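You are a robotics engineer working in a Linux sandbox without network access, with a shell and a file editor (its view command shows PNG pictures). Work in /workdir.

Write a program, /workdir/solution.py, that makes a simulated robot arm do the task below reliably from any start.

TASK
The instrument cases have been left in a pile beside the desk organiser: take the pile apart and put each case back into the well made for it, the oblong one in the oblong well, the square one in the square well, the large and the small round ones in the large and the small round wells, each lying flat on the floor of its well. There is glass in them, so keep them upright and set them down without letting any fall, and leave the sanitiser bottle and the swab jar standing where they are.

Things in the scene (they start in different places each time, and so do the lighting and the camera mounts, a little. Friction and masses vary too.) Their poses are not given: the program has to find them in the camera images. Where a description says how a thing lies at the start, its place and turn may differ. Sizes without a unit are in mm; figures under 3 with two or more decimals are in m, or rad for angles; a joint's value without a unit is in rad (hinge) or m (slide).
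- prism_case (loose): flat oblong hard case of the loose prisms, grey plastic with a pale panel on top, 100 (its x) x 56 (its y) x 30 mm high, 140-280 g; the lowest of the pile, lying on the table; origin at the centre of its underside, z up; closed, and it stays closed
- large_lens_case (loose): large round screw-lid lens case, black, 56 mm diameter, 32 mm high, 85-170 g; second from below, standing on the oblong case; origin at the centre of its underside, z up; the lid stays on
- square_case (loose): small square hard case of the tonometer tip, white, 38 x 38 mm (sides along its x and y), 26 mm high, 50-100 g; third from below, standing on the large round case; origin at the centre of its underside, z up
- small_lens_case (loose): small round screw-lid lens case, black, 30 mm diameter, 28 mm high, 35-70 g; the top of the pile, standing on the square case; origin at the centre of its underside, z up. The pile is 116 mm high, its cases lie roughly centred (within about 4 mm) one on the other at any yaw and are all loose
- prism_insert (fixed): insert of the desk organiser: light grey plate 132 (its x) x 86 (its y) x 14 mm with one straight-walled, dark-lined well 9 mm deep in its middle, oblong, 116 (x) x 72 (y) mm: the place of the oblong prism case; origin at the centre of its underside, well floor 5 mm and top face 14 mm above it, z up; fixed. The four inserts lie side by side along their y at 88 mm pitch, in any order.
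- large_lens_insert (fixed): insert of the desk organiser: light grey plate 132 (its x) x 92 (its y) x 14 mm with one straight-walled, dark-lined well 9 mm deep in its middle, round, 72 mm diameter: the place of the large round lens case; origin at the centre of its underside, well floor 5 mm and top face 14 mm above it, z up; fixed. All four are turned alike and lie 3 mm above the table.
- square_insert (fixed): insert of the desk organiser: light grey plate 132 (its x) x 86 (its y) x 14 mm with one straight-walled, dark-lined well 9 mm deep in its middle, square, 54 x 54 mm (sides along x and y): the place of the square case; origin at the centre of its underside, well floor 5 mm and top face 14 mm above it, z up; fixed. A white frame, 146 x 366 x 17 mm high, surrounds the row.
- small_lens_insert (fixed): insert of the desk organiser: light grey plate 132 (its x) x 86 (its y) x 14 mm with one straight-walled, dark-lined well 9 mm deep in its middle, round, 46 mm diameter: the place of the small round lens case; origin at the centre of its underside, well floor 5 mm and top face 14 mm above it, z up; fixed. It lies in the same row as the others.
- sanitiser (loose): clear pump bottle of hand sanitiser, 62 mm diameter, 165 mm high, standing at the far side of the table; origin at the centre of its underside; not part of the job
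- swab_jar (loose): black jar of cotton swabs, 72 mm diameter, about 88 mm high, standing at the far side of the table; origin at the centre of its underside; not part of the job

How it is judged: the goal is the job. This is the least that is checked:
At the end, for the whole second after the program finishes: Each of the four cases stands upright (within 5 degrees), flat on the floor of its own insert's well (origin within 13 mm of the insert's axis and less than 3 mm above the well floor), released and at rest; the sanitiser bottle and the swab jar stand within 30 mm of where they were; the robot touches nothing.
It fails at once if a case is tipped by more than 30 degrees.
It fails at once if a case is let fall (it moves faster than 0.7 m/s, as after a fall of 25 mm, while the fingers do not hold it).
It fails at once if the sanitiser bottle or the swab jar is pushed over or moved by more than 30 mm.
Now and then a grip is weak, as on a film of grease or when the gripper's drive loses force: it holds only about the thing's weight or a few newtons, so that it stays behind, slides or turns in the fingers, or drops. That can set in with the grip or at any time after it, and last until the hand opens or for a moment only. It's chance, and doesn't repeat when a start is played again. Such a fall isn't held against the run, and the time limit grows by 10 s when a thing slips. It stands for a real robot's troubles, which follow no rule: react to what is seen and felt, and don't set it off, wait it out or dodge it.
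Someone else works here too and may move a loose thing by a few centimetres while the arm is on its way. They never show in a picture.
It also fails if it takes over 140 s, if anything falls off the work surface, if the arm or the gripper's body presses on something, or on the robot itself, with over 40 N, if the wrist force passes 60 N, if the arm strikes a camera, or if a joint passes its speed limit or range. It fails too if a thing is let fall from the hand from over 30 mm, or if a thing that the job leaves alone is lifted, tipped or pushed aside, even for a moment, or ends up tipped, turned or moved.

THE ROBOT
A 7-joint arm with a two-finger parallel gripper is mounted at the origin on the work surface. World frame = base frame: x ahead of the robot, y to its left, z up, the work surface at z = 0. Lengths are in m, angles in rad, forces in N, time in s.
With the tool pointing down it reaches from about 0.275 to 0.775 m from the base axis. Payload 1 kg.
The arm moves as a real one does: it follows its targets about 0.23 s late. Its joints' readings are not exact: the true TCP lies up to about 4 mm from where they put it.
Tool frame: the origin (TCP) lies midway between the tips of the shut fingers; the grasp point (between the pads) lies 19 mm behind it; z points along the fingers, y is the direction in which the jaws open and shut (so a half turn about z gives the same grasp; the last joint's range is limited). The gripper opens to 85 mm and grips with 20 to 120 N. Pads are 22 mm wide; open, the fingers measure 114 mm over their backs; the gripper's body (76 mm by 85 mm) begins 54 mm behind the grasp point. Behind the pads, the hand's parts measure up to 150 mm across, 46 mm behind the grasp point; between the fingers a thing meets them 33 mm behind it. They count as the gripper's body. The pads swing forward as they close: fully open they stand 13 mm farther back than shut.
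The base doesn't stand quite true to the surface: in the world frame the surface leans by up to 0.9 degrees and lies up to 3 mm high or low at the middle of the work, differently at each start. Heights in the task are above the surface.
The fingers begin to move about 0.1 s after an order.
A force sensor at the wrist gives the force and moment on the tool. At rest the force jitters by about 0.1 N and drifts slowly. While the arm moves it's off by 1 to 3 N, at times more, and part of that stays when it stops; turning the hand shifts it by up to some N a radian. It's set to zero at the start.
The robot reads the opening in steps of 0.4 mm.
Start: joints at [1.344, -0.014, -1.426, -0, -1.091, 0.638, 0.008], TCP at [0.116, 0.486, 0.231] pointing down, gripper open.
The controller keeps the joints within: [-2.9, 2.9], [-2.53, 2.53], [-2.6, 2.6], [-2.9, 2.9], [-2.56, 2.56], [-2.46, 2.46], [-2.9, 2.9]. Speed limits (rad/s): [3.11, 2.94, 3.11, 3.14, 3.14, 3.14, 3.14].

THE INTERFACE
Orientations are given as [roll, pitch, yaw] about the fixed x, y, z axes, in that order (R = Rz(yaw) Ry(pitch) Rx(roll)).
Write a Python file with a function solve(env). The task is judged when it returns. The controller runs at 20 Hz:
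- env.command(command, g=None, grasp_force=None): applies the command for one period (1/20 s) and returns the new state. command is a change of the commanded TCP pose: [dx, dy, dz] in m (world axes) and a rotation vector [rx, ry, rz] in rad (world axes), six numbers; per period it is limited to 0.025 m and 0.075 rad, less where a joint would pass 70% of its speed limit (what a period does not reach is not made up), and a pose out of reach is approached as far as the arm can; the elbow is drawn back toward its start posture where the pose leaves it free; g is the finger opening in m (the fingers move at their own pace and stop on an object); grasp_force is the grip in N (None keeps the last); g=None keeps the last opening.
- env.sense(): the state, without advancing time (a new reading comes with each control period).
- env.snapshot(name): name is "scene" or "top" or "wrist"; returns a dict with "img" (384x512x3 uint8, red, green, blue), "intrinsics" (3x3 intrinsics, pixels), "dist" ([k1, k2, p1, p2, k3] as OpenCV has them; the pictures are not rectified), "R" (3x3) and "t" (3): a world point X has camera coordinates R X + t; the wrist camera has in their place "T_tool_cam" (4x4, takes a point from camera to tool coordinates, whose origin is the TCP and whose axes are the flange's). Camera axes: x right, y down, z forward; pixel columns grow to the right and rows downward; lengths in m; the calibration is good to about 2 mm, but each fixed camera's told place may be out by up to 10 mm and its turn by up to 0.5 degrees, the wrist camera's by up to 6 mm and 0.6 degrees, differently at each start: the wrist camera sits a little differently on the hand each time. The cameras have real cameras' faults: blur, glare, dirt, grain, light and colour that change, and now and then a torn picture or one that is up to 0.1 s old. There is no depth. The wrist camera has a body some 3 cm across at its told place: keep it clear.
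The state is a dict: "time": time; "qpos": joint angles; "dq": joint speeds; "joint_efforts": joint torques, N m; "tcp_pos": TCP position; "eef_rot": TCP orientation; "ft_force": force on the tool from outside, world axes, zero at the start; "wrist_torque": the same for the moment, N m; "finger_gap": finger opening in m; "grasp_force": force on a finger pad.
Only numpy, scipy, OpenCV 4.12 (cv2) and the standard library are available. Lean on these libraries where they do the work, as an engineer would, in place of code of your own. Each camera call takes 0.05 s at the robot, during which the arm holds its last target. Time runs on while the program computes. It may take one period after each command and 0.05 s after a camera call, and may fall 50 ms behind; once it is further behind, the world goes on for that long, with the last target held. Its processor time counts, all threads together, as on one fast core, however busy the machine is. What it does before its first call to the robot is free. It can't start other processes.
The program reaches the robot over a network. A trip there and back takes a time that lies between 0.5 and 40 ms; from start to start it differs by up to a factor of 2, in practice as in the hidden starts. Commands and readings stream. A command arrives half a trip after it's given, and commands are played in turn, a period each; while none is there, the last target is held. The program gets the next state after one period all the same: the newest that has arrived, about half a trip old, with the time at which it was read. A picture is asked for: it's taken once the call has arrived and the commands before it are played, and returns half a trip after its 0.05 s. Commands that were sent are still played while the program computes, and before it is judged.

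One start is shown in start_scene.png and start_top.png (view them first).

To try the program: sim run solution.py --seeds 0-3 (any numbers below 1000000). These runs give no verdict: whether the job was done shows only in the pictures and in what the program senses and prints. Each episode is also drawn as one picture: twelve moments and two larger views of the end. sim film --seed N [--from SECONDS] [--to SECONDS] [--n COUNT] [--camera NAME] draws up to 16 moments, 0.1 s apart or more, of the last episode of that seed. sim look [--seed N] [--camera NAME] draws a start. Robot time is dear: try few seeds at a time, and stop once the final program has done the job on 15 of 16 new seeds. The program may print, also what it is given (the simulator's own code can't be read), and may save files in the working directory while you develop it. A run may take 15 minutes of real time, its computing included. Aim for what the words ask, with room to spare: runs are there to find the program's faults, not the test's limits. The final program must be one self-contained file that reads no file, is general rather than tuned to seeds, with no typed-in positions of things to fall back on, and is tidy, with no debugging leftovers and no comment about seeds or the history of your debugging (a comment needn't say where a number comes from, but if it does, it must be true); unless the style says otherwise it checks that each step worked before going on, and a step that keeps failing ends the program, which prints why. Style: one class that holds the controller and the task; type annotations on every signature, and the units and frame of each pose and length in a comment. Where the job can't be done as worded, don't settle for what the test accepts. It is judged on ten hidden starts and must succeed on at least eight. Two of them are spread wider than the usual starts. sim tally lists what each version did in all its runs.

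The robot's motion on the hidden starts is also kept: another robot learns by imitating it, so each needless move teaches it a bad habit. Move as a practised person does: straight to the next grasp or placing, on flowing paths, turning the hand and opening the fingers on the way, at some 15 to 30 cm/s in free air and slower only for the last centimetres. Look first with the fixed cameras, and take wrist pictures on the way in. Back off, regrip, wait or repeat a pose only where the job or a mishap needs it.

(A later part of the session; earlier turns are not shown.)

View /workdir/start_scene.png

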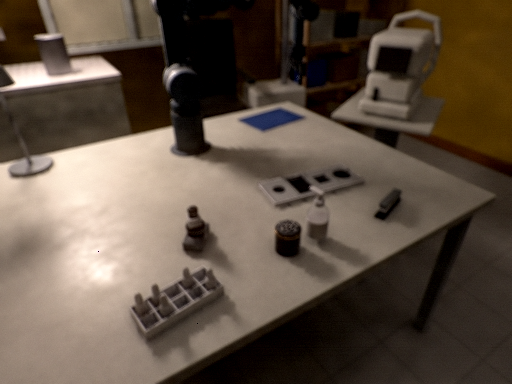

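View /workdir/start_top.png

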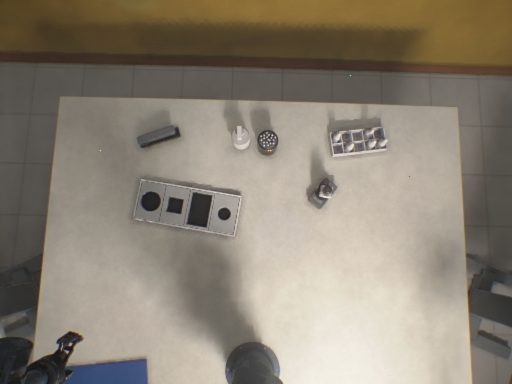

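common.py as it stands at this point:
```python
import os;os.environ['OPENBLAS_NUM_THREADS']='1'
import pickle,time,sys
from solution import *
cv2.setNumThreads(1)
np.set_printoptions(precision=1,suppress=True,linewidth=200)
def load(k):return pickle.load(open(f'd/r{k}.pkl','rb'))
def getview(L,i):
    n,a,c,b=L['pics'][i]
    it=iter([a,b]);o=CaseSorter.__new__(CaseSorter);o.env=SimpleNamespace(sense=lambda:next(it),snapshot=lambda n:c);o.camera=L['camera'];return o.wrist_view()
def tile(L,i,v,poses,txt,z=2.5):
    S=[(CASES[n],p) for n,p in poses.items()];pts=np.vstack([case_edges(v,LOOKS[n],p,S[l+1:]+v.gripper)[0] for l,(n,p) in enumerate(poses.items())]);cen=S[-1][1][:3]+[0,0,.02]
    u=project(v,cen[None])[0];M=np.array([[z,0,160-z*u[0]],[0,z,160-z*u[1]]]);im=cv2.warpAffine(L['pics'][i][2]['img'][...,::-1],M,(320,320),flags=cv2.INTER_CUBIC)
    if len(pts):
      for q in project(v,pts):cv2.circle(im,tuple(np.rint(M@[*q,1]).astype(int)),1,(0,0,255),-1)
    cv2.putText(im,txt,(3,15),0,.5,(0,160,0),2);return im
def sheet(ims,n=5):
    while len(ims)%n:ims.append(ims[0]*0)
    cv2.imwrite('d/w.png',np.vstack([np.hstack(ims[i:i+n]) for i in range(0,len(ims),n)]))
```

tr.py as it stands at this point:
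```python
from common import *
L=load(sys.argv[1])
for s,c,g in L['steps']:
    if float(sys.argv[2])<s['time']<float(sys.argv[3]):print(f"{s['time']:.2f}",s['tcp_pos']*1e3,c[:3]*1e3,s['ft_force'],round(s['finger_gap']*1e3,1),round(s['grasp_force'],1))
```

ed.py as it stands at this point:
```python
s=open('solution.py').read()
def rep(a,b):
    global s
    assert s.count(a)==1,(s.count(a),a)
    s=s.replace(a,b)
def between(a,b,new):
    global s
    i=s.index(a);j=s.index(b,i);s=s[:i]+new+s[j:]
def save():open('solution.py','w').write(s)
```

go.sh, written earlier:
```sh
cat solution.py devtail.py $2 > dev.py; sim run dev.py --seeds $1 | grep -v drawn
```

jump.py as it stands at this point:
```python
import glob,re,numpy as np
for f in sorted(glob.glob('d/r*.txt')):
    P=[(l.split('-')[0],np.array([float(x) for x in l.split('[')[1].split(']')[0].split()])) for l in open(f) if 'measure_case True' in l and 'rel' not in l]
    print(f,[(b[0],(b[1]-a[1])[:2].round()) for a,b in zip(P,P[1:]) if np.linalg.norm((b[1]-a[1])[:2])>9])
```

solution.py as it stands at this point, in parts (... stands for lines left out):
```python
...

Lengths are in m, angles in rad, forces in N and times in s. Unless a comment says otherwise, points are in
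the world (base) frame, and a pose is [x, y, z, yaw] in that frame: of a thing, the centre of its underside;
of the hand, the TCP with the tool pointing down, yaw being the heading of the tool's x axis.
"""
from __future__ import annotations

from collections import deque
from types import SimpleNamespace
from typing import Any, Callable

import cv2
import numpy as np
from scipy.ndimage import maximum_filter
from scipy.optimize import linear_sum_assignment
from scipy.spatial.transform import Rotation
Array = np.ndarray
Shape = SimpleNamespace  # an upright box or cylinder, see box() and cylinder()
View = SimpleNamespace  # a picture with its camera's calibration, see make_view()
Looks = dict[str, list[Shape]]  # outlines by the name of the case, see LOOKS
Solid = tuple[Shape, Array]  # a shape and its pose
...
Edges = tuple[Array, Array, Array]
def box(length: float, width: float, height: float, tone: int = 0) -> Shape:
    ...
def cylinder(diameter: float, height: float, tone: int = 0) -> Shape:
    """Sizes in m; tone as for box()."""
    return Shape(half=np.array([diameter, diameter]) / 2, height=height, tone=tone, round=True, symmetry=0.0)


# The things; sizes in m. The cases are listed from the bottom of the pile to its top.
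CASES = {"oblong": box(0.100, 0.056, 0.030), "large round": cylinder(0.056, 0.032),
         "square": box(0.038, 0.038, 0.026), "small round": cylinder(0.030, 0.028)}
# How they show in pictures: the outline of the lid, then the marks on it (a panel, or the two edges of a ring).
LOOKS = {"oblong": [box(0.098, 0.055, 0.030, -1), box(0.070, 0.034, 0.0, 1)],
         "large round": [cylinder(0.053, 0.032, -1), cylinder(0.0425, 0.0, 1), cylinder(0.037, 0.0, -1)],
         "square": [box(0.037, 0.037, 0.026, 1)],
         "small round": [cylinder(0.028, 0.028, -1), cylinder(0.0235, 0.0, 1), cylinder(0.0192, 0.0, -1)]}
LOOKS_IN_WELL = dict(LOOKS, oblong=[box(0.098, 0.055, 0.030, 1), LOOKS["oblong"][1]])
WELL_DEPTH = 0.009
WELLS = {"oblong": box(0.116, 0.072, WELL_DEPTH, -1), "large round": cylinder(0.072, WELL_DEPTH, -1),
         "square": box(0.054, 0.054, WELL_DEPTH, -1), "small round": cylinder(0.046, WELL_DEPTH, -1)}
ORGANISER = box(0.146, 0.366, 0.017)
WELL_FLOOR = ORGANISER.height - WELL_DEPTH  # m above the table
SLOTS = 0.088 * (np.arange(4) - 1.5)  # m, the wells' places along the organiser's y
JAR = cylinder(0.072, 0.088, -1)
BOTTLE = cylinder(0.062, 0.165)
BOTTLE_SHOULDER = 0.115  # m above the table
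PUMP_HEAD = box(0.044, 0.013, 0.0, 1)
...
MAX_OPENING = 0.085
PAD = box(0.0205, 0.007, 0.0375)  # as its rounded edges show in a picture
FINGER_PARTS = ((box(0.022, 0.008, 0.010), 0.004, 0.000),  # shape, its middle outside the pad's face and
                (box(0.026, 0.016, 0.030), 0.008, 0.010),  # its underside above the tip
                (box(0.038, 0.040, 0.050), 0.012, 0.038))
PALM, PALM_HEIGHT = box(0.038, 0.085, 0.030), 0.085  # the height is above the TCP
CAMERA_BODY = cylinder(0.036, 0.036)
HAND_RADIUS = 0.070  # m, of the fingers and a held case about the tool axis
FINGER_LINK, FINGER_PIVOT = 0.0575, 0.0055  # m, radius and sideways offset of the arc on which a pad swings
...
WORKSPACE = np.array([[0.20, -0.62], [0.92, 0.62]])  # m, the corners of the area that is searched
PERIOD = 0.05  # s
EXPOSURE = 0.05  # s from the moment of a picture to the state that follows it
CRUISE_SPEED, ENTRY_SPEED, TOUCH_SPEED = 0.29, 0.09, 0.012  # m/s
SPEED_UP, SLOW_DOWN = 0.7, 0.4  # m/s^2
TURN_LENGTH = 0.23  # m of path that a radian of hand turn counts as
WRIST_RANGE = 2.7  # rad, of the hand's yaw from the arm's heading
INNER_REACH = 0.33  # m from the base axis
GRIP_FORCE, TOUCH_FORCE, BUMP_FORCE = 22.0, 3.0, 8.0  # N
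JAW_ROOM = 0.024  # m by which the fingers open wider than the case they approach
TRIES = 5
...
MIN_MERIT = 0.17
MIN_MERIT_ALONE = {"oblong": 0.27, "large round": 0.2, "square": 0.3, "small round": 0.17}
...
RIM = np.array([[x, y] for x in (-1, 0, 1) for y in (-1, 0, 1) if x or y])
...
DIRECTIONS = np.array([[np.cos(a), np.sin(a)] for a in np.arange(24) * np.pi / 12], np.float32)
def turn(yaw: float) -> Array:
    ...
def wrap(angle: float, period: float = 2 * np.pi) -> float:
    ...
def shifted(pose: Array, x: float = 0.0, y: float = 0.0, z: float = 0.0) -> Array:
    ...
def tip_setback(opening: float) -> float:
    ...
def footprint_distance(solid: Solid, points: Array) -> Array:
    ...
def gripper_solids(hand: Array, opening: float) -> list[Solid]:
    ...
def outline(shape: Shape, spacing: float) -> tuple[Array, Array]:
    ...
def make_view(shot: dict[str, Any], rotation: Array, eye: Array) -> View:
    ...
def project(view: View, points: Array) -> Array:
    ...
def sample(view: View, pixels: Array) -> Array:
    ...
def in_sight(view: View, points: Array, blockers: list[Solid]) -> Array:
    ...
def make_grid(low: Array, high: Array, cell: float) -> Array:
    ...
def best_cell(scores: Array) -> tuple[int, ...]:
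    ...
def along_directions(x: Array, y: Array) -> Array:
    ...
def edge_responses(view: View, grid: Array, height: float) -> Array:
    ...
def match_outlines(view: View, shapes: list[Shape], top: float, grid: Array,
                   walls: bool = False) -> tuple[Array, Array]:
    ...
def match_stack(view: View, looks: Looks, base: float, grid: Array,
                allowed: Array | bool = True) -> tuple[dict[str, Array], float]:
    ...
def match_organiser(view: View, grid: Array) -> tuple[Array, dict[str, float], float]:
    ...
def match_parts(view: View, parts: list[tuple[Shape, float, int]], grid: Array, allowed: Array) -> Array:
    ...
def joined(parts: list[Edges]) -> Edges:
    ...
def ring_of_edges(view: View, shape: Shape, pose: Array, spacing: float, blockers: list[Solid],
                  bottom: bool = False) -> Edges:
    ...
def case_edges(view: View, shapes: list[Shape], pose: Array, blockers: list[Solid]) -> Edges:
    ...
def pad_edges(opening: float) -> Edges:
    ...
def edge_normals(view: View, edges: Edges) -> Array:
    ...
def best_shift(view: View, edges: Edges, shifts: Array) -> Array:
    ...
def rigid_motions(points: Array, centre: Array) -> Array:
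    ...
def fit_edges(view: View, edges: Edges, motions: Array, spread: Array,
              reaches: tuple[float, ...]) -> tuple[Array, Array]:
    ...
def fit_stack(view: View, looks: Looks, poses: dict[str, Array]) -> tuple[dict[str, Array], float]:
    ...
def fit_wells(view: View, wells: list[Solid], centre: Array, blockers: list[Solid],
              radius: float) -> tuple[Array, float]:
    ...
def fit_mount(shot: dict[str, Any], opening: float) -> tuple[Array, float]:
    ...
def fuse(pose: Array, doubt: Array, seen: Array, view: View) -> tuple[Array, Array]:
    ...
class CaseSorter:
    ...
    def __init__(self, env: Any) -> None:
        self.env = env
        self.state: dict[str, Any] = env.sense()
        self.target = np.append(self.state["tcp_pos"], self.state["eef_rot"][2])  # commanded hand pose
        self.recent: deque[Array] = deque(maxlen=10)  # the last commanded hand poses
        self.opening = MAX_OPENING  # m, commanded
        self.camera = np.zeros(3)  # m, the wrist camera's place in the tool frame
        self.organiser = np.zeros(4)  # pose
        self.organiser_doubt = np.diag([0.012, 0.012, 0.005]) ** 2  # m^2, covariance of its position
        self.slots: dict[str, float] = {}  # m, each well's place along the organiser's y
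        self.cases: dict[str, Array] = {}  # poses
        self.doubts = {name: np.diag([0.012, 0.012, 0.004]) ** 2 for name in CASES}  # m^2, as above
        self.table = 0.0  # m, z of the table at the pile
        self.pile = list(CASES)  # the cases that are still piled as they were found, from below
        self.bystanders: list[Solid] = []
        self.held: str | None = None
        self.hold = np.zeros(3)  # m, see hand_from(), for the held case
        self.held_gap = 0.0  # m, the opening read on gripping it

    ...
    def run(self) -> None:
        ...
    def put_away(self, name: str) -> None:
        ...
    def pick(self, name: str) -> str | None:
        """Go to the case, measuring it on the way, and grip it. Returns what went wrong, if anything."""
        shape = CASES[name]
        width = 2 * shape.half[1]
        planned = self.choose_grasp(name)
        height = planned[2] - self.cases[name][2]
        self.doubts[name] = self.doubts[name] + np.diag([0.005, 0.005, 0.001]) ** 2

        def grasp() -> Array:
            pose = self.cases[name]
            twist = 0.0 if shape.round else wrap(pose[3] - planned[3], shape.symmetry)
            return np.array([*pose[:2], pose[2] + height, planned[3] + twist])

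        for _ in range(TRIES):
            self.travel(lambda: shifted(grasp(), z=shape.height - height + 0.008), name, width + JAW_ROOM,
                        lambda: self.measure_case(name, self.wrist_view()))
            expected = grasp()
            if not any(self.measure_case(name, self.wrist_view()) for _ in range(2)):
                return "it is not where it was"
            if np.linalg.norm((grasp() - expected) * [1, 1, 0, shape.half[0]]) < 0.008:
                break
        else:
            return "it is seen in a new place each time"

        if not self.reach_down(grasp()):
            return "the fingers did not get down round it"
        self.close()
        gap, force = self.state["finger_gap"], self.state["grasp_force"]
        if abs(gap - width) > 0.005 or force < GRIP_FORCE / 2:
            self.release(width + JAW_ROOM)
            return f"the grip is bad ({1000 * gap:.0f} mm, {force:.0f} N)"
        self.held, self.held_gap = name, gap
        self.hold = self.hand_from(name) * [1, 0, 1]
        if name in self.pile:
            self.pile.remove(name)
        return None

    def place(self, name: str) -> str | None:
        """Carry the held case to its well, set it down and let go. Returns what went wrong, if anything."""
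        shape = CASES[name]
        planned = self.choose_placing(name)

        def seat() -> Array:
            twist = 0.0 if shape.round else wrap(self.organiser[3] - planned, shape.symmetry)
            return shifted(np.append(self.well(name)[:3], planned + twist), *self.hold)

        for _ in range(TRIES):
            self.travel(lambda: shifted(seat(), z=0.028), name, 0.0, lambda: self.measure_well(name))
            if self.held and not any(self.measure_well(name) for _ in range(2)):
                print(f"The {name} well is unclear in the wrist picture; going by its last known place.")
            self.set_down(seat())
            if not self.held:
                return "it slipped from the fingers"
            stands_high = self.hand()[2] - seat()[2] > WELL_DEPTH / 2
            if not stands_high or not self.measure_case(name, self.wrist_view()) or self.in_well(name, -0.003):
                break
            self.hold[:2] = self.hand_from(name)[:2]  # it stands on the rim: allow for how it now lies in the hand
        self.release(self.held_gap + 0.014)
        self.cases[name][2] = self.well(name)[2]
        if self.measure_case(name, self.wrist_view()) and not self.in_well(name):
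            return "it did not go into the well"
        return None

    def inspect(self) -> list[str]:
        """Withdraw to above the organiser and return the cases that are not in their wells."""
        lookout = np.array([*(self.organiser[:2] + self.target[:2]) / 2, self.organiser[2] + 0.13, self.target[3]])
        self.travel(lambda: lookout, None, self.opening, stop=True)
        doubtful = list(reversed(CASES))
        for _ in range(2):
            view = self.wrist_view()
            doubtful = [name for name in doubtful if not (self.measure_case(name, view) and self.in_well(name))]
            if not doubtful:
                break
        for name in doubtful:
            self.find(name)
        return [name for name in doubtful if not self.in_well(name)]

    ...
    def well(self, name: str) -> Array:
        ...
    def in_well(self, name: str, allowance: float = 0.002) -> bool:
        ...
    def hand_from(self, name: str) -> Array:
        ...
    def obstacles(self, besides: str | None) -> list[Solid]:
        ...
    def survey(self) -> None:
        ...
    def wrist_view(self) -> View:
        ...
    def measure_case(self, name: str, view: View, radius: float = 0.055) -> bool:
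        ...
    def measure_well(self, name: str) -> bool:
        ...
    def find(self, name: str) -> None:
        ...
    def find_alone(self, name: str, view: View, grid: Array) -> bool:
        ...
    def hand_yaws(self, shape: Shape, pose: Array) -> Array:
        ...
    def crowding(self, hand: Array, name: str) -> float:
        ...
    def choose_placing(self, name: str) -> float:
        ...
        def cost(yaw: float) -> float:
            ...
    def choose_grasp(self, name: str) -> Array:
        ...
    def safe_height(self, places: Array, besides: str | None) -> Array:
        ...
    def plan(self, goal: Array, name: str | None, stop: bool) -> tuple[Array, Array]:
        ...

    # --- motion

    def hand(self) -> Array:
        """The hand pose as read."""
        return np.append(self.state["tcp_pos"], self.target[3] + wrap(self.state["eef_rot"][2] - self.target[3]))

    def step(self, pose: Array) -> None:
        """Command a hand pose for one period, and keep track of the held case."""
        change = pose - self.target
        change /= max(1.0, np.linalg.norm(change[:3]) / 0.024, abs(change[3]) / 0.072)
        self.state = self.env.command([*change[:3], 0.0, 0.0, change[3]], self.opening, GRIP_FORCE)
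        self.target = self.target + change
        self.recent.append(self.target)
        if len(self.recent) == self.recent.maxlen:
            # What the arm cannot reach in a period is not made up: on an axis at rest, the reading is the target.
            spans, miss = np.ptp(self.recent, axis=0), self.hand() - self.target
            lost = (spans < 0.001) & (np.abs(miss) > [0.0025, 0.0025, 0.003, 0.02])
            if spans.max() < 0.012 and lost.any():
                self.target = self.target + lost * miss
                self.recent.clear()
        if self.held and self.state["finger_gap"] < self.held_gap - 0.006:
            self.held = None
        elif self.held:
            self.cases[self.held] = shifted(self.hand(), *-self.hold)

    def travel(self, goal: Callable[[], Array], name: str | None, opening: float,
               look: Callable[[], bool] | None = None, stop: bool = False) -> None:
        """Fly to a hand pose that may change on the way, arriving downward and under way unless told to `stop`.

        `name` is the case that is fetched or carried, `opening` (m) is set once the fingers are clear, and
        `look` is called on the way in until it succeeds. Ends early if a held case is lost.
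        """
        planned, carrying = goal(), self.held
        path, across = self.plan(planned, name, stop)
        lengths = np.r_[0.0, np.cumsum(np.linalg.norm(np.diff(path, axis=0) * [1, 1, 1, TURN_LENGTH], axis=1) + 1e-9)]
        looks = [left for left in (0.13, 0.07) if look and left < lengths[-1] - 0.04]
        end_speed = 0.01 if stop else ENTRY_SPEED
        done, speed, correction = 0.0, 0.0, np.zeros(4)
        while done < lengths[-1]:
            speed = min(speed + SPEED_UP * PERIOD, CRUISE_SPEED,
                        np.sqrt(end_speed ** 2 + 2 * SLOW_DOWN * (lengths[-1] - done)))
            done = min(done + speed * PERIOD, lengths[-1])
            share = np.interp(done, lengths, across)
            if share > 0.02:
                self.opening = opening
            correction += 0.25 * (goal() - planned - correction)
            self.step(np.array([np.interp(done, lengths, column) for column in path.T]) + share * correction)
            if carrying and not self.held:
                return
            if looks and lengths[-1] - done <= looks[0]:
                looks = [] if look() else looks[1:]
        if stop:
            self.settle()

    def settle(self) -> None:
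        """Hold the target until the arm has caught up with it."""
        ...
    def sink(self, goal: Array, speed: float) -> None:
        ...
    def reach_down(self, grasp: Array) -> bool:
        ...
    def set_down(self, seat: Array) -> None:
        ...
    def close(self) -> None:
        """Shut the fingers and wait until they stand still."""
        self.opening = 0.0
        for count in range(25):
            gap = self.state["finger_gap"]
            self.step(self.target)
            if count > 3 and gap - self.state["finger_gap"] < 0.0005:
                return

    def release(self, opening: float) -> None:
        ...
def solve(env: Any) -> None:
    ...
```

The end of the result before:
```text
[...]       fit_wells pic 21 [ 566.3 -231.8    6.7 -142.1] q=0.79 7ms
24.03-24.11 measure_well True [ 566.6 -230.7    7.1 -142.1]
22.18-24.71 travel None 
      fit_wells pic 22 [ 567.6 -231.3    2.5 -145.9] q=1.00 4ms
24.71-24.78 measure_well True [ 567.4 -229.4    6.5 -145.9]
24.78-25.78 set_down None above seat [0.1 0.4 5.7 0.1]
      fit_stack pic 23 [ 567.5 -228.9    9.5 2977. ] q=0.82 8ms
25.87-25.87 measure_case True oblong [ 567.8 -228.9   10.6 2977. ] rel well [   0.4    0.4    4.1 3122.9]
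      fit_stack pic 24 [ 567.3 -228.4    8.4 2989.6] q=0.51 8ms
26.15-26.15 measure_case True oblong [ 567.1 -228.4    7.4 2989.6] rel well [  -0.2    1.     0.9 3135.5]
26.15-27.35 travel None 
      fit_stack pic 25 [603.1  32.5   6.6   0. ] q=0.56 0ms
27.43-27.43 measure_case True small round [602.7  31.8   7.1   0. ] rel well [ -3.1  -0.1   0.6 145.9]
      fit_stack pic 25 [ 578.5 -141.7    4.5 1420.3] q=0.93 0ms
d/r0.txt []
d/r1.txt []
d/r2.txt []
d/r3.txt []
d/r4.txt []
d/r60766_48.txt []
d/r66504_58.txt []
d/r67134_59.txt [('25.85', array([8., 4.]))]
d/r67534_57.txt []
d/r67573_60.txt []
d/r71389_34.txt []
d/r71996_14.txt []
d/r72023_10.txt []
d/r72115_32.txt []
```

```bash
cd /workdir; cat > ev.py <<'E'
from common import *
import glob
fs=sorted(glob.glob('d/r*.pkl'),key=os.path.getmtime)[int(sys.argv[1]):]
for f in fs:
    L=pickle.load(open(f,'rb'));C=L['calls']
    top=[c for c in C if c[0]=='match_stack'][0][3][0]['small round']
    fit=[c[3][0] for c in C if c[0]=='fit_stack' and len(c[3][0])==4][-1]['small round']
    S=L['steps'];weak=[(round(s['time'],2),round(s['grasp_force'],1)) for (p,_,_),(s,c,g) in zip(S,S[1:]) if g==0 and abs(p['finger_gap']-s['finger_gap'])<.001 and min(abs(s['finger_gap']-w) for w in(.029,.0375,.0553))<.002 and s['grasp_force']<15]
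    print(f,'top->wrist',(fit-top)[:2]*1e3,'weak',weak[:3],len(weak))
E
python3 ev.py -14; python3 tr.py 67534_57 15.3 16.2;  python3 tr.py 72023_10 25.3 25.9
```

```text
d/r0.pkl top->wrist [-123.7 -493.5] weak [(5.22, 0.0), (5.27, 0.0)] 2
d/r1.pkl top->wrist [ 16.2 208. ] weak [(3.98, 0.0), (4.03, 0.0)] 2
d/r2.pkl top->wrist [-63.5 524. ] weak [(3.54, 0.0), (3.59, 0.0)] 2
d/r3.pkl top->wrist [  77.4 -492.8] weak [(5.0, 0.0), (5.05, 0.0)] 2
d/r4.pkl top->wrist [  41.4 -147.3] weak [(4.63, 0.0), (4.68, 0.0), (10.62, 7.2)] 6
d/r60766_48.pkl top->wrist [155.  489.5] weak [(4.23, 0.0), (4.28, 0.0)] 2
d/r66504_58.pkl top->wrist [ 74.5 351.8] weak [(3.96, 0.0), (4.01, 0.0)] 2
d/r67134_59.pkl top->wrist [ 131.3 -481.3] weak [(5.33, 0.0), (5.38, 0.0)] 2
d/r67534_57.pkl top->wrist [196.8 346. ] weak [(4.2, 0.0), (4.25, 0.0)] 2
d/r67573_60.pkl top->wrist [ -32.2 -507.5] weak [(4.45, 0.0), (4.5, 0.0)] 2
d/r71389_34.pkl top->wrist [ -10.2 -172.8] weak [(4.64, 0.0), (4.69, 0.0)] 2
d/r71996_14.pkl top->wrist [ 38.1 294.9] weak [(3.84, 0.0), (3.89, 0.0)] 2
d/r72023_10.pkl top->wrist [ 25.9 176.2] weak [(4.11, 0.0), (4.16, 0.0)] 2
d/r72115_32.pkl top->wrist [ 118.8 -267.6] weak [(4.8, 0.0), (4.85, 0.0), (5.35, 4.5)] 9
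15.32 [ 469.9 -413.9   24.4] [ 0.   0.  -0.6] [-2.5 -2.2 -0.8] 37.5 16.1
15.37 [ 469.8 -413.9   23.8] [ 0.   0.  -0.6] [-2.5 -2.  -0.8] 37.5 16.1
15.42 [ 469.8 -413.9   23.2] [ 0.   0.  -0.6] [-2.6 -2.1 -0.9] 37.5 16.1
15.47 [ 469.8 -413.9   22.6] [ 0.   0.  -0.6] [-2.6 -1.3  1.2] 37.5 16.4
15.52 [ 469.8 -413.9   22.1] [ 0.   0.  -0.6] [-2.8 -1.   1.4] 37.5 16.7
15.57 [ 469.8 -413.9   21.6] [ 0.   0.  -0.6] [-2.6 -0.9  1.4] 37.5 16.3
15.62 [ 469.8 -413.9   21. ] [ 0.   0.  -0.6] [-2.7 -0.9  1.5] 37.5 16.1
15.67 [ 469.8 -413.9   20.3] [ 0.   0.  -0.6] [-2.7 -0.8  1.5] 37.5 16.1
15.72 [ 469.8 -413.9   19.7] [ 0.   0.  -0.6] [-2.7 -1.   1.5] 37.5 16.1
15.77 [ 469.8 -413.9   19. ] [ 0.   0.  -0.6] [-2.8 -1.1  1.6] 37.5 16.1
15.82 [ 469.8 -413.9   18.4] [ 0.   0.  -0.6] [-2.5 -1.1  1.6] 37.5 16.1
15.87 [ 469.8 -413.9   17.7] [ 0.   0.  -0.6] [-2.6 -1.1  1.4] 37.5 16.1
15.92 [ 469.8 -413.9   17.1] [ 0.   0.  -0.6] [-2.4 -1.2  1.3] 37.5 16.1
15.97 [ 469.8 -413.9   16.5] [ 0.   0.  -0.6] [-2.7 -1.1  1.4] 37.5 16.1
16.02 [ 469.8 -413.9   16.4] [ 0.   0.  -0.6] [-5.2  1.9 17.2] 37.5 23.7
16.07 [ 469.8 -413.9   16.4] [0.  0.  4.2] [-5.2  1.7 17.7] 37.5 23.8
16.12 [ 469.8 -413.9   16.4] [0. 0. 0.] [-6.   2.5 18.3] 37.5 23.8
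16.17 [ 469.8 -413.9   16.4] [0. 0. 0.] [-6.   2.4 18.3] 37.5 23.8
25.33 [ 568.2 -228.9   32.9] [ 0.   0.  -0.9] [ 0.9  1.4 -2.3] 55.1 26.8
25.38 [ 568.2 -229.    31.2] [ 0.   0.  -0.8] [ 1.   1.7 -2.3] 55.1 26.8
25.43 [ 568.2 -229.    29.7] [ 0.   0.  -0.7] [ 0.6  1.4 -2.2] 55.1 26.8
25.48 [ 568.2 -229.    28.5] [ 0.   0.  -0.6] [ 0.6  1.5 -2. ] 55.1 26.8
25.53 [ 568.2 -229.1   27.3] [ 0.   0.  -0.6] [ 0.6  1.8 -2. ] 55.1 26.8
25.58 [ 568.2 -229.1   26.3] [ 0.   0.  -0.6] [ 1.   1.7 -1.9] 55.1 26.8
25.63 [ 568.2 -229.1   25.5] [ 0.   0.  -0.6] [ 0.9  1.6 -2. ] 55.1 26.8
25.68 [ 568.2 -229.1   24.7] [ 0.   0.  -0.6] [-1.   2.2  2.1] 55.1 27.3
25.73 [ 568.2 -229.1   24.6] [ 0.   0.  -0.6] [-3.5  4.2 15.5] 55.1 28.7
25.78 [ 568.2 -229.1   24.6] [0.  0.  4.7] [-3.7  4.3 15.8] 55.1 28.7
```

```bash
cd /workdir; cat > jump.py <<'E'
import glob,re,sys,os,numpy as np
g=lambda l:np.array([float(x) for x in l.split('[')[1].split(']')[0].split()])
for f in sorted(glob.glob('d/r*.txt'),key=os.path.getmtime)[int(sys.argv[1]):]:
    T=open(f).readlines()
    P=[('top',g([l for l in T if 'match_stack' in l][0]))]+[(l.split('-')[0],g(l)) for l in T if 'measure_case True' in l and 'rel' not in l]
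    print(f,[(b[0],(b[1]-a[1])[:2].round()) for a,b in zip(P,P[1:]) if np.linalg.norm((b[1]-a[1])[:2])>9])
E
python3 jump.py -14
python3 - <<'E'
from ed import *
between("        self.recent.append","        if self.held and self.state","")
rep("        self.recent: deque[Array] = deque(maxlen=10)  # the last commanded hand poses\n","")
rep("from collections import deque\n","")
rep("box(0.037, 0.037, 0.026, 1)","box(0.0365, 0.0365, 0.026, 1)")
rep('''            if carrying and not self.held:
                return
''','''            if carrying and not self.held:
                return False
            if carrying and share < 0.02 and not self.grip_is_firm():
                self.settle()
                return False
''')
rep('''        if stop:
            self.settle()
''','''        if stop:
            self.settle()
        return True
''')
rep("stop: bool = False) -> None:","stop: bool = False) -> bool:")
rep("until it succeeds. Ends early if a held case is lost.","until it succeeds. Returns False, early, if a held case is lost or if its\n        grip gives way while it is still being lifted.")
rep("    def step(self",'''    def grip_is_firm(self) -> bool:
        """Whether the pads press about as hard as they were told to."""
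        return bool(self.state["grasp_force"] > GRIP_FORCE / 2)

    def step(self''')
rep('''        gap, force = self.state["finger_gap"], self.state["grasp_force"]
        if abs(gap - width) > 0.005 or force < GRIP_FORCE / 2:
            self.release(width + JAW_ROOM)
            return f"the grip is bad ({1000 * gap:.0f} mm, {force:.0f} N)"
''','''        gap = self.state["finger_gap"]
        if abs(gap - width) > 0.005 or not self.grip_is_firm():
            trouble = f"the grip is bad ({1000 * gap:.0f} mm, {self.state['grasp_force']:.0f} N)"
            self.release(width + JAW_ROOM)
            return trouble
''')
rep('''            self.travel(lambda: shifted(seat(), z=0.028), name, 0.0, lambda: self.measure_well(name))
            if self.held and not any(self.measure_well(name) for _ in range(2)):
                print(f"The {name} well is unclear in the wrist picture; going by its last known place.")
            self.set_down(seat())
''','''            lifted_from = self.target
            if not self.travel(lambda: shifted(seat(), z=0.028), name, 0.0, lambda: self.measure_well(name)):
                return self.put_back(lifted_from, "the grip gave way")
            if not any(self.measure_well(name) for _ in range(3)):
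                return self.put_back(lifted_from, "its well cannot be made out")
            self.set_down(seat())
''')
rep('''    def inspect(''','''    def put_back(self, grasp: Array, trouble: str) -> str:
        """Return a case that is still in the fingers to the hand pose it was lifted from. Returns the trouble."""
        if self.held and np.linalg.norm((grasp - self.target)[:2]) > 0.01:
            self.travel(lambda: shifted(grasp, z=0.028), self.held, 0.0)
        self.set_down(grasp)
        if not self.held:
            return "it slipped from the fingers"
        self.release(self.held_gap + JAW_ROOM)
        return trouble

    def inspect(''')
save()
E
cat > x2.py <<'E'

# experiment: wrong beliefs (as if moved) and cases dropped in mid-carry
_rng=np.random.default_rng(_os.getpid()+int(_tm.time()))
_pick=CaseSorter.pick;_step=CaseSorter.step;_seen=set();_drop=list(_rng.permutation(list(CASES))[:2]);_st8={}
def _p(self,name):
    if name not in _seen and name in self.pile:
        _seen.add(name);a=_rng.uniform(0,6.3);d=_rng.uniform(.02,.06)*np.array([np.cos(a),np.sin(a),0,0]);print('shift',name,d*1e3)
        for n in self.pile:self.cases[n]=self.cases[n]+d
    return _pick(self,name)
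def _s(self,pose):
    if self.held in _drop:
        if self.held not in _st8:_st8[self.held]=[self.state['time']+_rng.uniform(.4,1.5),0]
        e=_st8[self.held]
        if self.state['time']>e[0]:
            e[1]+=1;self.opening=self.held_gap+.004 if e[1]<4 else 0.
            if e[1]==4:print('dropped',self.held,round(self.state['time'],1),self.hand()*1e3);_drop.remove(self.held)
    _step(self,pose)
CaseSorter.pick=_p;CaseSorter.step=_s
E
sh go.sh 14-17 x2.py
```

```text
d/r0.txt []
d/r1.txt [('2.70', array([ 6., -9.]))]
d/r2.txt [('2.33', array([0., 9.]))]
d/r3.txt [('3.92', array([-9., -4.]))]
d/r4.txt []
d/r60766_48.txt []
d/r66504_58.txt []
d/r67134_59.txt [('25.85', array([8., 4.]))]
d/r67534_57.txt [('2.97', array([-4., -9.]))]
d/r67573_60.txt []
d/r71389_34.txt []
d/r71996_14.txt [('2.62', array([ -4., -10.]))]
d/r72023_10.txt []
d/r72115_32.txt []
seed 14: ran (20.42 s, 1.05 s of it while the program computed)
  peaks (forces smoothed over 0.04 s; joint_speed as a share of its limit): {'wrist_N': 18.95, 'joint_speed': 0.4}
  printed:
    shift small round [ 7.8 25.6  0.   0. ]
    shift square [-12.  -41.4   0.    0. ]
    dropped square 9.8 [ 506.8  -18.9  115.1 -272.8]
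    10.0 s, square case: it slipped from the fingers.
    15.8 s, square case: it is not where it was.
    Stopped: the square case is nowhere to be seen standing upright.
    log 86908_91
seed 15: ran (42.09 s, 0.53 s of it while the program computed)
  peaks (forces smoothed over 0.04 s; joint_speed as a share of its limit): {'wrist_N': 21.88, 'joint_speed': 0.34}
  printed:
    shift small round [-35.1  -3.1   0.    0. ]
    shift square [-12.4  25.1   0.    0. ]
    dropped square 12.8 [ 614.1 -197.9  108.9  111.5]
    13.0 s, square case: it slipped from the fingers.
    shift large round [ 30.2 -26.3   0.    0. ]
    dropped large round 25.8 [ 541.9 -102.8   98.9 -194.1]
    26.0 s, large round case: it slipped from the fingers.
    shift oblong [-10.1 -55.3   0.    0. ]
    All four cases are in their wells.
    log 89053_96
seed 16: ran (40.83 s, 0.47 s of it while the program computed)
  peaks (forces smoothed over 0.04 s; joint_speed as a share of its limit): {'wrist_N': 18.01, 'joint_speed': 0.18}
  printed:
    shift small round [49.2 11.3  0.   0. ]
    shift square [-4.1 57.6  0.   0. ]
    dropped square 13.0 [577.5  19.8 119.7  -1.1]
    13.3 s, square case: it slipped from the fingers.
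    shift large round [-38.8  -0.6   0.    0. ]
    dropped large round 24.9 [553.9  43.  103.7 -69.7]
    25.2 s, large round case: it slipped from the fingers.
    28.7 s, large round case: it is not where it was.
    31.6 s, large round case: it is not where it was.
    34.6 s, large round case: it is not where it was.
    37.5 s, large round case: it is not where it was.
    Stopped: the large round case is still not in its well after 5 tries.
    log 89296_93
seed 17: ran (24.62 s, 0.92 s of it while the program computed)
  peaks (forces smoothed over 0.04 s; joint_speed as a share of its limit): {'wrist_N': 21.24, 'joint_speed': 0.25}
  printed:
    shift small round [10.7 17.3  0.   0. ]
    dropped small round 6.6 [454.7 129.3 116.5 -49.9]
    6.9 s, small round case: it slipped from the fingers.
    9.0 s, small round case: it is not where it was.
    10.4 s, small round case: it is not where it was.
    shift square [ 11.9 -28.8   0.    0. ]
    dropped square 19.0 [ 477.4 -149.7  116.5 -389. ]
    19.3 s, square case: it slipped from the fingers.
    Stopped: the square case is nowhere to be seen standing upright.
    log 87261_95
4 run
```

```bash
cd /workdir; cat > raw.py <<'E'
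from common import *
ims=[]
for a in sys.argv[1:]:
    k,ii=a.split(':');L=load(k)
    for i in map(int,ii.split(',')):
        im=L['pics'][i][2]['img'][...,::-1].copy();v=getview(L,i)
        for name,j,args,r in L['calls']:
            if name=='match_stack':sc=r[1]
            if name=='fit_stack' and j==i:
                n=list(r[0])[-1];p=r[0][n];u=project(v,shifted(p,z=CASES[n].height)[None,:3])[0].astype(int);cv2.circle(im,tuple(u),2,(0,0,255),-1);cv2.putText(im,f'{sc*r[1]:.2f}',tuple(u+5),0,.4,(0,0,255))
        cv2.putText(im,f'{k} {i}',(3,15),0,.5,(0,160,0),2);ims.append(im)
sheet(ims,3)
E
for k in 86908_91 89296_93 87261_95; do echo == $k; grep -E "fit_stack|find|place it|pick it" d/r$k.txt | cut -c1-100 | tail -42; done
```

```text
== 86908_91
      fit_stack pic 8 [ 498.2   79.7   60.8 1189.6] q=0.74 12ms
      fit_stack pic 9 [ 498.4   77.8   61.1 1159.3] q=0.55 16ms
8.87-9.97 place it slipped from the fingers 
      fit_stack pic 10 [ 575.2 -129.3   -2.4  141.4] q=0.35 4ms
      fit_stack pic 10 [541.2 -42.   14.7 139.6] q=0.38 4ms
      fit_stack pic 10 [ 551.8 -120.2    5.2  135.4] q=0.58 4ms
      fit_stack pic 10 [468.5 -58.   33.6 136.1] q=0.52 4ms
      fit_stack pic 11 [535.9  -9.9  -0.5 161.7] q=0.37 4ms
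      fit_stack pic 11 [ 561.  -199.9   14.4  139.5] q=0.53 4ms
      fit_stack pic 11 [ 556.8 -164.3    6.   135. ] q=0.43 4ms
      fit_stack pic 11 [501.9  78.8  29.6 313.1] q=0.42 4ms
      fit_stack pic 11 [505.   60.7  61.5 777.3] q=0.44 4ms
      fit_stack pic 11 [482.  -52.   33.1 140.8] q=0.37 4ms
      fit_stack pic 12 [297.9 111.9  -0.9 785.4] q=0.00 4ms
      fit_stack pic 12 [536.1 -32.2  16.2 139.5] q=0.69 4ms
      fit_stack pic 12 [ 555.7 -164.9    6.3  134.3] q=0.42 0ms
      fit_stack pic 12 [501.5  83.6  29.1 733.8] q=0.44 2ms
      fit_stack pic 12 [502.1  63.3  63.  309.2] q=0.53 0ms
      fit_stack pic 12 [491.9 -48.3  32.6 152. ] q=0.40 4ms
9.97-13.59 find None 
      fit_stack pic 13 [539.7 -38.6  15.8 140.8] q=0.54 0ms
      fit_stack pic 14 [529.2 -59.9  15.2 -52.5] q=0.46 4ms
      fit_stack pic 15 [533.1 -60.3  12.8 -55.7] q=0.54 0ms
      fit_stack pic 16 [480.2 -50.5  16.5 139.6] q=0.40 4ms
      fit_stack pic 17 [480.2 -52.1  16.2 128.8] q=0.40 4ms
13.59-15.80 pick it is not where it was 
      fit_stack pic 18 [ 585.  -128.1    0.1  138.2] q=0.38 4ms
      fit_stack pic 18 [529.3 -60.3  11.8 -64.3] q=0.53 8ms
      fit_stack pic 18 [ 552.3 -119.9    4.7  132.7] q=0.60 8ms
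      fit_stack pic 18 [477.5 -74.6  35.8  36.4] q=0.28 8ms
      fit_stack pic 19 [ 402.8 -126.4   -0.8  139.1] q=0.44 0ms
      fit_stack pic 19 [ 563.  -199.6   14.3  144.6] q=0.57 4ms
      fit_stack pic 19 [ 465.8 -176.1    6.3  136.6] q=0.36 8ms
      fit_stack pic 19 [ 500.4   17.1   29.3 1058.5] q=0.18 4ms
      fit_stack pic 19 [507.4  61.1  61.1 771.2] q=0.49 4ms
      fit_stack pic 19 [462.1 -54.8  32.6 137.1] q=0.48 4ms
      fit_stack pic 20 [ 315.4 -136.2   -0.9  157.1] q=0.00 4ms
      fit_stack pic 20 [ 469.7 -256.4   14.5  137. ] q=0.44 4ms
      fit_stack pic 20 [ 556.9 -164.8    5.8  133.8] q=0.42 4ms
      fit_stack pic 20 [ 498.4   83.9   29.4 1289. ] q=0.43 8ms
      fit_stack pic 20 [504.3  63.5  62.7 290.2] q=0.53 4ms
      fit_stack pic 20 [477.9 -50.5  32.8 144.5] q=0.35 4ms
== 89296_93
      fit_stack pic 23 [547.   27.9   6.3   0. ] q=0.43 4ms
27.71-28.74 pick it is not where it was 
      fit_stack pic 24 [544.7  29.    3.    0. ] q=0.47 4ms
      fit_stack pic 24 [532.6 -35.9  26.6   0. ] q=0.30 4ms
      fit_stack pic 24 [526.3 -36.8  11.3   0. ] q=0.19 4ms
      fit_stack pic 25 [543.4  29.7   0.9   0. ] q=0.58 4ms
      fit_stack pic 25 [521.  -36.5  21.3   0. ] q=0.18 4ms
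      fit_stack pic 25 [517.8 -37.3  11.5   0. ] q=0.18 4ms
28.74-30.64 find None 
      fit_stack pic 26 [543.9  29.8  -0.1   0. ] q=0.62 8ms
      fit_stack pic 27 [544.5  29.2   2.7   0. ] q=0.44 4ms
      fit_stack pic 28 [544.6  29.1   2.6   0. ] q=0.37 4ms
30.64-31.63 pick it is not where it was 
      fit_stack pic 29 [544.3  29.1   3.2   0. ] q=0.47 4ms
      fit_stack pic 29 [532.7 -36.2  26.8   0. ] q=0.35 4ms
      fit_stack pic 29 [526.4 -36.8  12.1   0. ] q=0.19 4ms
      fit_stack pic 30 [543.5  29.2   2.4   0. ] q=0.60 4ms
      fit_stack pic 30 [520.2 -36.3  21.    0. ] q=0.19 4ms
      fit_stack pic 30 [518.  -37.   11.7   0. ] q=0.18 4ms
31.63-33.60 find None 
      fit_stack pic 31 [543.7  29.2   3.2   0. ] q=0.61 8ms
      fit_stack pic 32 [544.4  29.1   4.    0. ] q=0.44 4ms
      fit_stack pic 33 [544.8  28.9   3.9   0. ] q=0.36 4ms
33.60-34.58 pick it is not where it was 
      fit_stack pic 34 [544.2  29.    3.6   0. ] q=0.46 4ms
      fit_stack pic 34 [532.9 -36.3  27.2   0. ] q=0.32 4ms
      fit_stack pic 34 [525.8 -36.8  10.8   0. ] q=0.18 4ms
      fit_stack pic 35 [542.5  30.1  -0.8   0. ] q=0.63 8ms
      fit_stack pic 35 [520.1 -36.3  21.3   0. ] q=0.20 8ms
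      fit_stack pic 35 [517.4 -37.1  11.6   0. ] q=0.17 4ms
34.58-36.49 find None 
      fit_stack pic 36 [544.7  28.6   4.8   0. ] q=0.62 4ms
      fit_stack pic 37 [545.   29.    2.5   0. ] q=0.39 4ms
      fit_stack pic 38 [544.8  29.    4.6   0. ] q=0.36 4ms
36.49-37.53 pick it is not where it was 
      fit_stack pic 39 [544.4  29.    4.2   0. ] q=0.47 4ms
      fit_stack pic 39 [533.  -36.4  26.5   0. ] q=0.31 4ms
      fit_stack pic 39 [526.6 -37.   11.3   0. ] q=0.18 4ms
      fit_stack pic 40 [543.4  29.3   2.3   0. ] q=0.63 4ms
      fit_stack pic 40 [521.2 -36.3  21.2   0. ] q=0.19 8ms
      fit_stack pic 40 [520.8 -37.5  10.9   0. ] q=0.18 8ms
37.53-39.44 find None 
== 87261_95
      fit_stack pic 5 [ 472.8 -193.5   85.4    0. ] q=0.78 12ms
4.92-6.86 place it slipped from the fingers 
      fit_stack pic 7 [386.5 232.4  -0.8   0. ] q=0.00 4ms
      fit_stack pic 7 [453.5 138.7  13.5   0. ] q=0.66 4ms
      fit_stack pic 7 [452.4 138.5   9.7   0. ] q=0.59 4ms
6.86-8.43 find None 
      fit_stack pic 8 [454.  138.5  13.5   0. ] q=0.58 8ms
      fit_stack pic 9 [454.1 138.1  12.6   0. ] q=0.55 4ms
8.43-9.03 pick it is not where it was 
      fit_stack pic 10 [388.1 206.7  -0.8   0. ] q=0.00 0ms
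      fit_stack pic 10 [453.7 138.1  12.8   0. ] q=0.62 4ms
      fit_stack pic 10 [452.7 138.7   8.9   0. ] q=0.64 0ms
9.03-9.86 find None 
      fit_stack pic 11 [452.9 138.8   9.4   0. ] q=0.58 4ms
      fit_stack pic 12 [452.7 138.9   9.9   0. ] q=0.59 0ms
9.86-10.40 pick it is not where it was 
      fit_stack pic 13 [387.1 206.8  -0.8   0. ] q=0.00 4ms
      fit_stack pic 13 [453.6 138.2  12.5   0. ] q=0.64 8ms
      fit_stack pic 13 [452.7 138.7   9.    0. ] q=0.63 7ms
10.40-11.28 find None 
      fit_stack pic 14 [453.9 138.5  10.3   0. ] q=0.60 4ms
      fit_stack pic 15 [453.4 138.6  11.7   0. ] q=0.62 0ms
      fit_stack pic 18 [461.2 235.1  12.    0. ] q=0.71 0ms
      fit_stack pic 19 [458.6 235.9   7.1   0. ] q=0.70 2ms
      fit_stack pic 20 [ 473.9 -194.7   61.5 1114.3] q=0.55 8ms
      fit_stack pic 21 [ 476.1 -194.4   61.6 1133.1] q=0.77 8ms
18.34-19.29 place it slipped from the fingers 
      fit_stack pic 22 [ 513.1 -128.5   -0.5   18.5] q=0.33 4ms
      fit_stack pic 22 [498.9 -58.6  17.6 -62. ] q=0.40 4ms
      fit_stack pic 22 [498.8 -56.9   8.  -61.9] q=0.45 6ms
      fit_stack pic 22 [ 497.1 -161.5   29.5 1197.5] q=0.25 4ms
      fit_stack pic 22 [ 494.6 -165.6   61.5  188.6] q=0.25 4ms
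      fit_stack pic 23 [546.6 -65.5  -0.3 -38.7] q=0.32 4ms
      fit_stack pic 23 [498.9 -21.2  17.3 -60.5] q=0.40 4ms
      fit_stack pic 23 [499.6 -17.3   7.9 -60.3] q=0.40 8ms
      fit_stack pic 23 [ 476.4 -195.6   29.9 1239.4] q=0.38 4ms
      fit_stack pic 23 [ 477.3 -184.3   61.5  754.6] q=0.52 4ms
      fit_stack pic 24 [ 527.6 -110.    -0.4 1289.9] q=0.62 4ms
      fit_stack pic 24 [502.8  62.1  17.1 -60.3] q=0.45 0ms
      fit_stack pic 24 [498.3 -16.9   8.5 -55.5] q=0.43 4ms
      fit_stack pic 24 [ 478.4 -194.2   30.   332.4] q=0.43 0ms
      fit_stack pic 24 [ 475.2 -186.1   61.4  817.4] q=0.37 0ms
```

```bash
cd /workdir; python3 raw.py 86908_91:10,11,12 89296_93:25,26,27 87261_95:7,9,15,22,23,24
```

View /workdir/d/w.png

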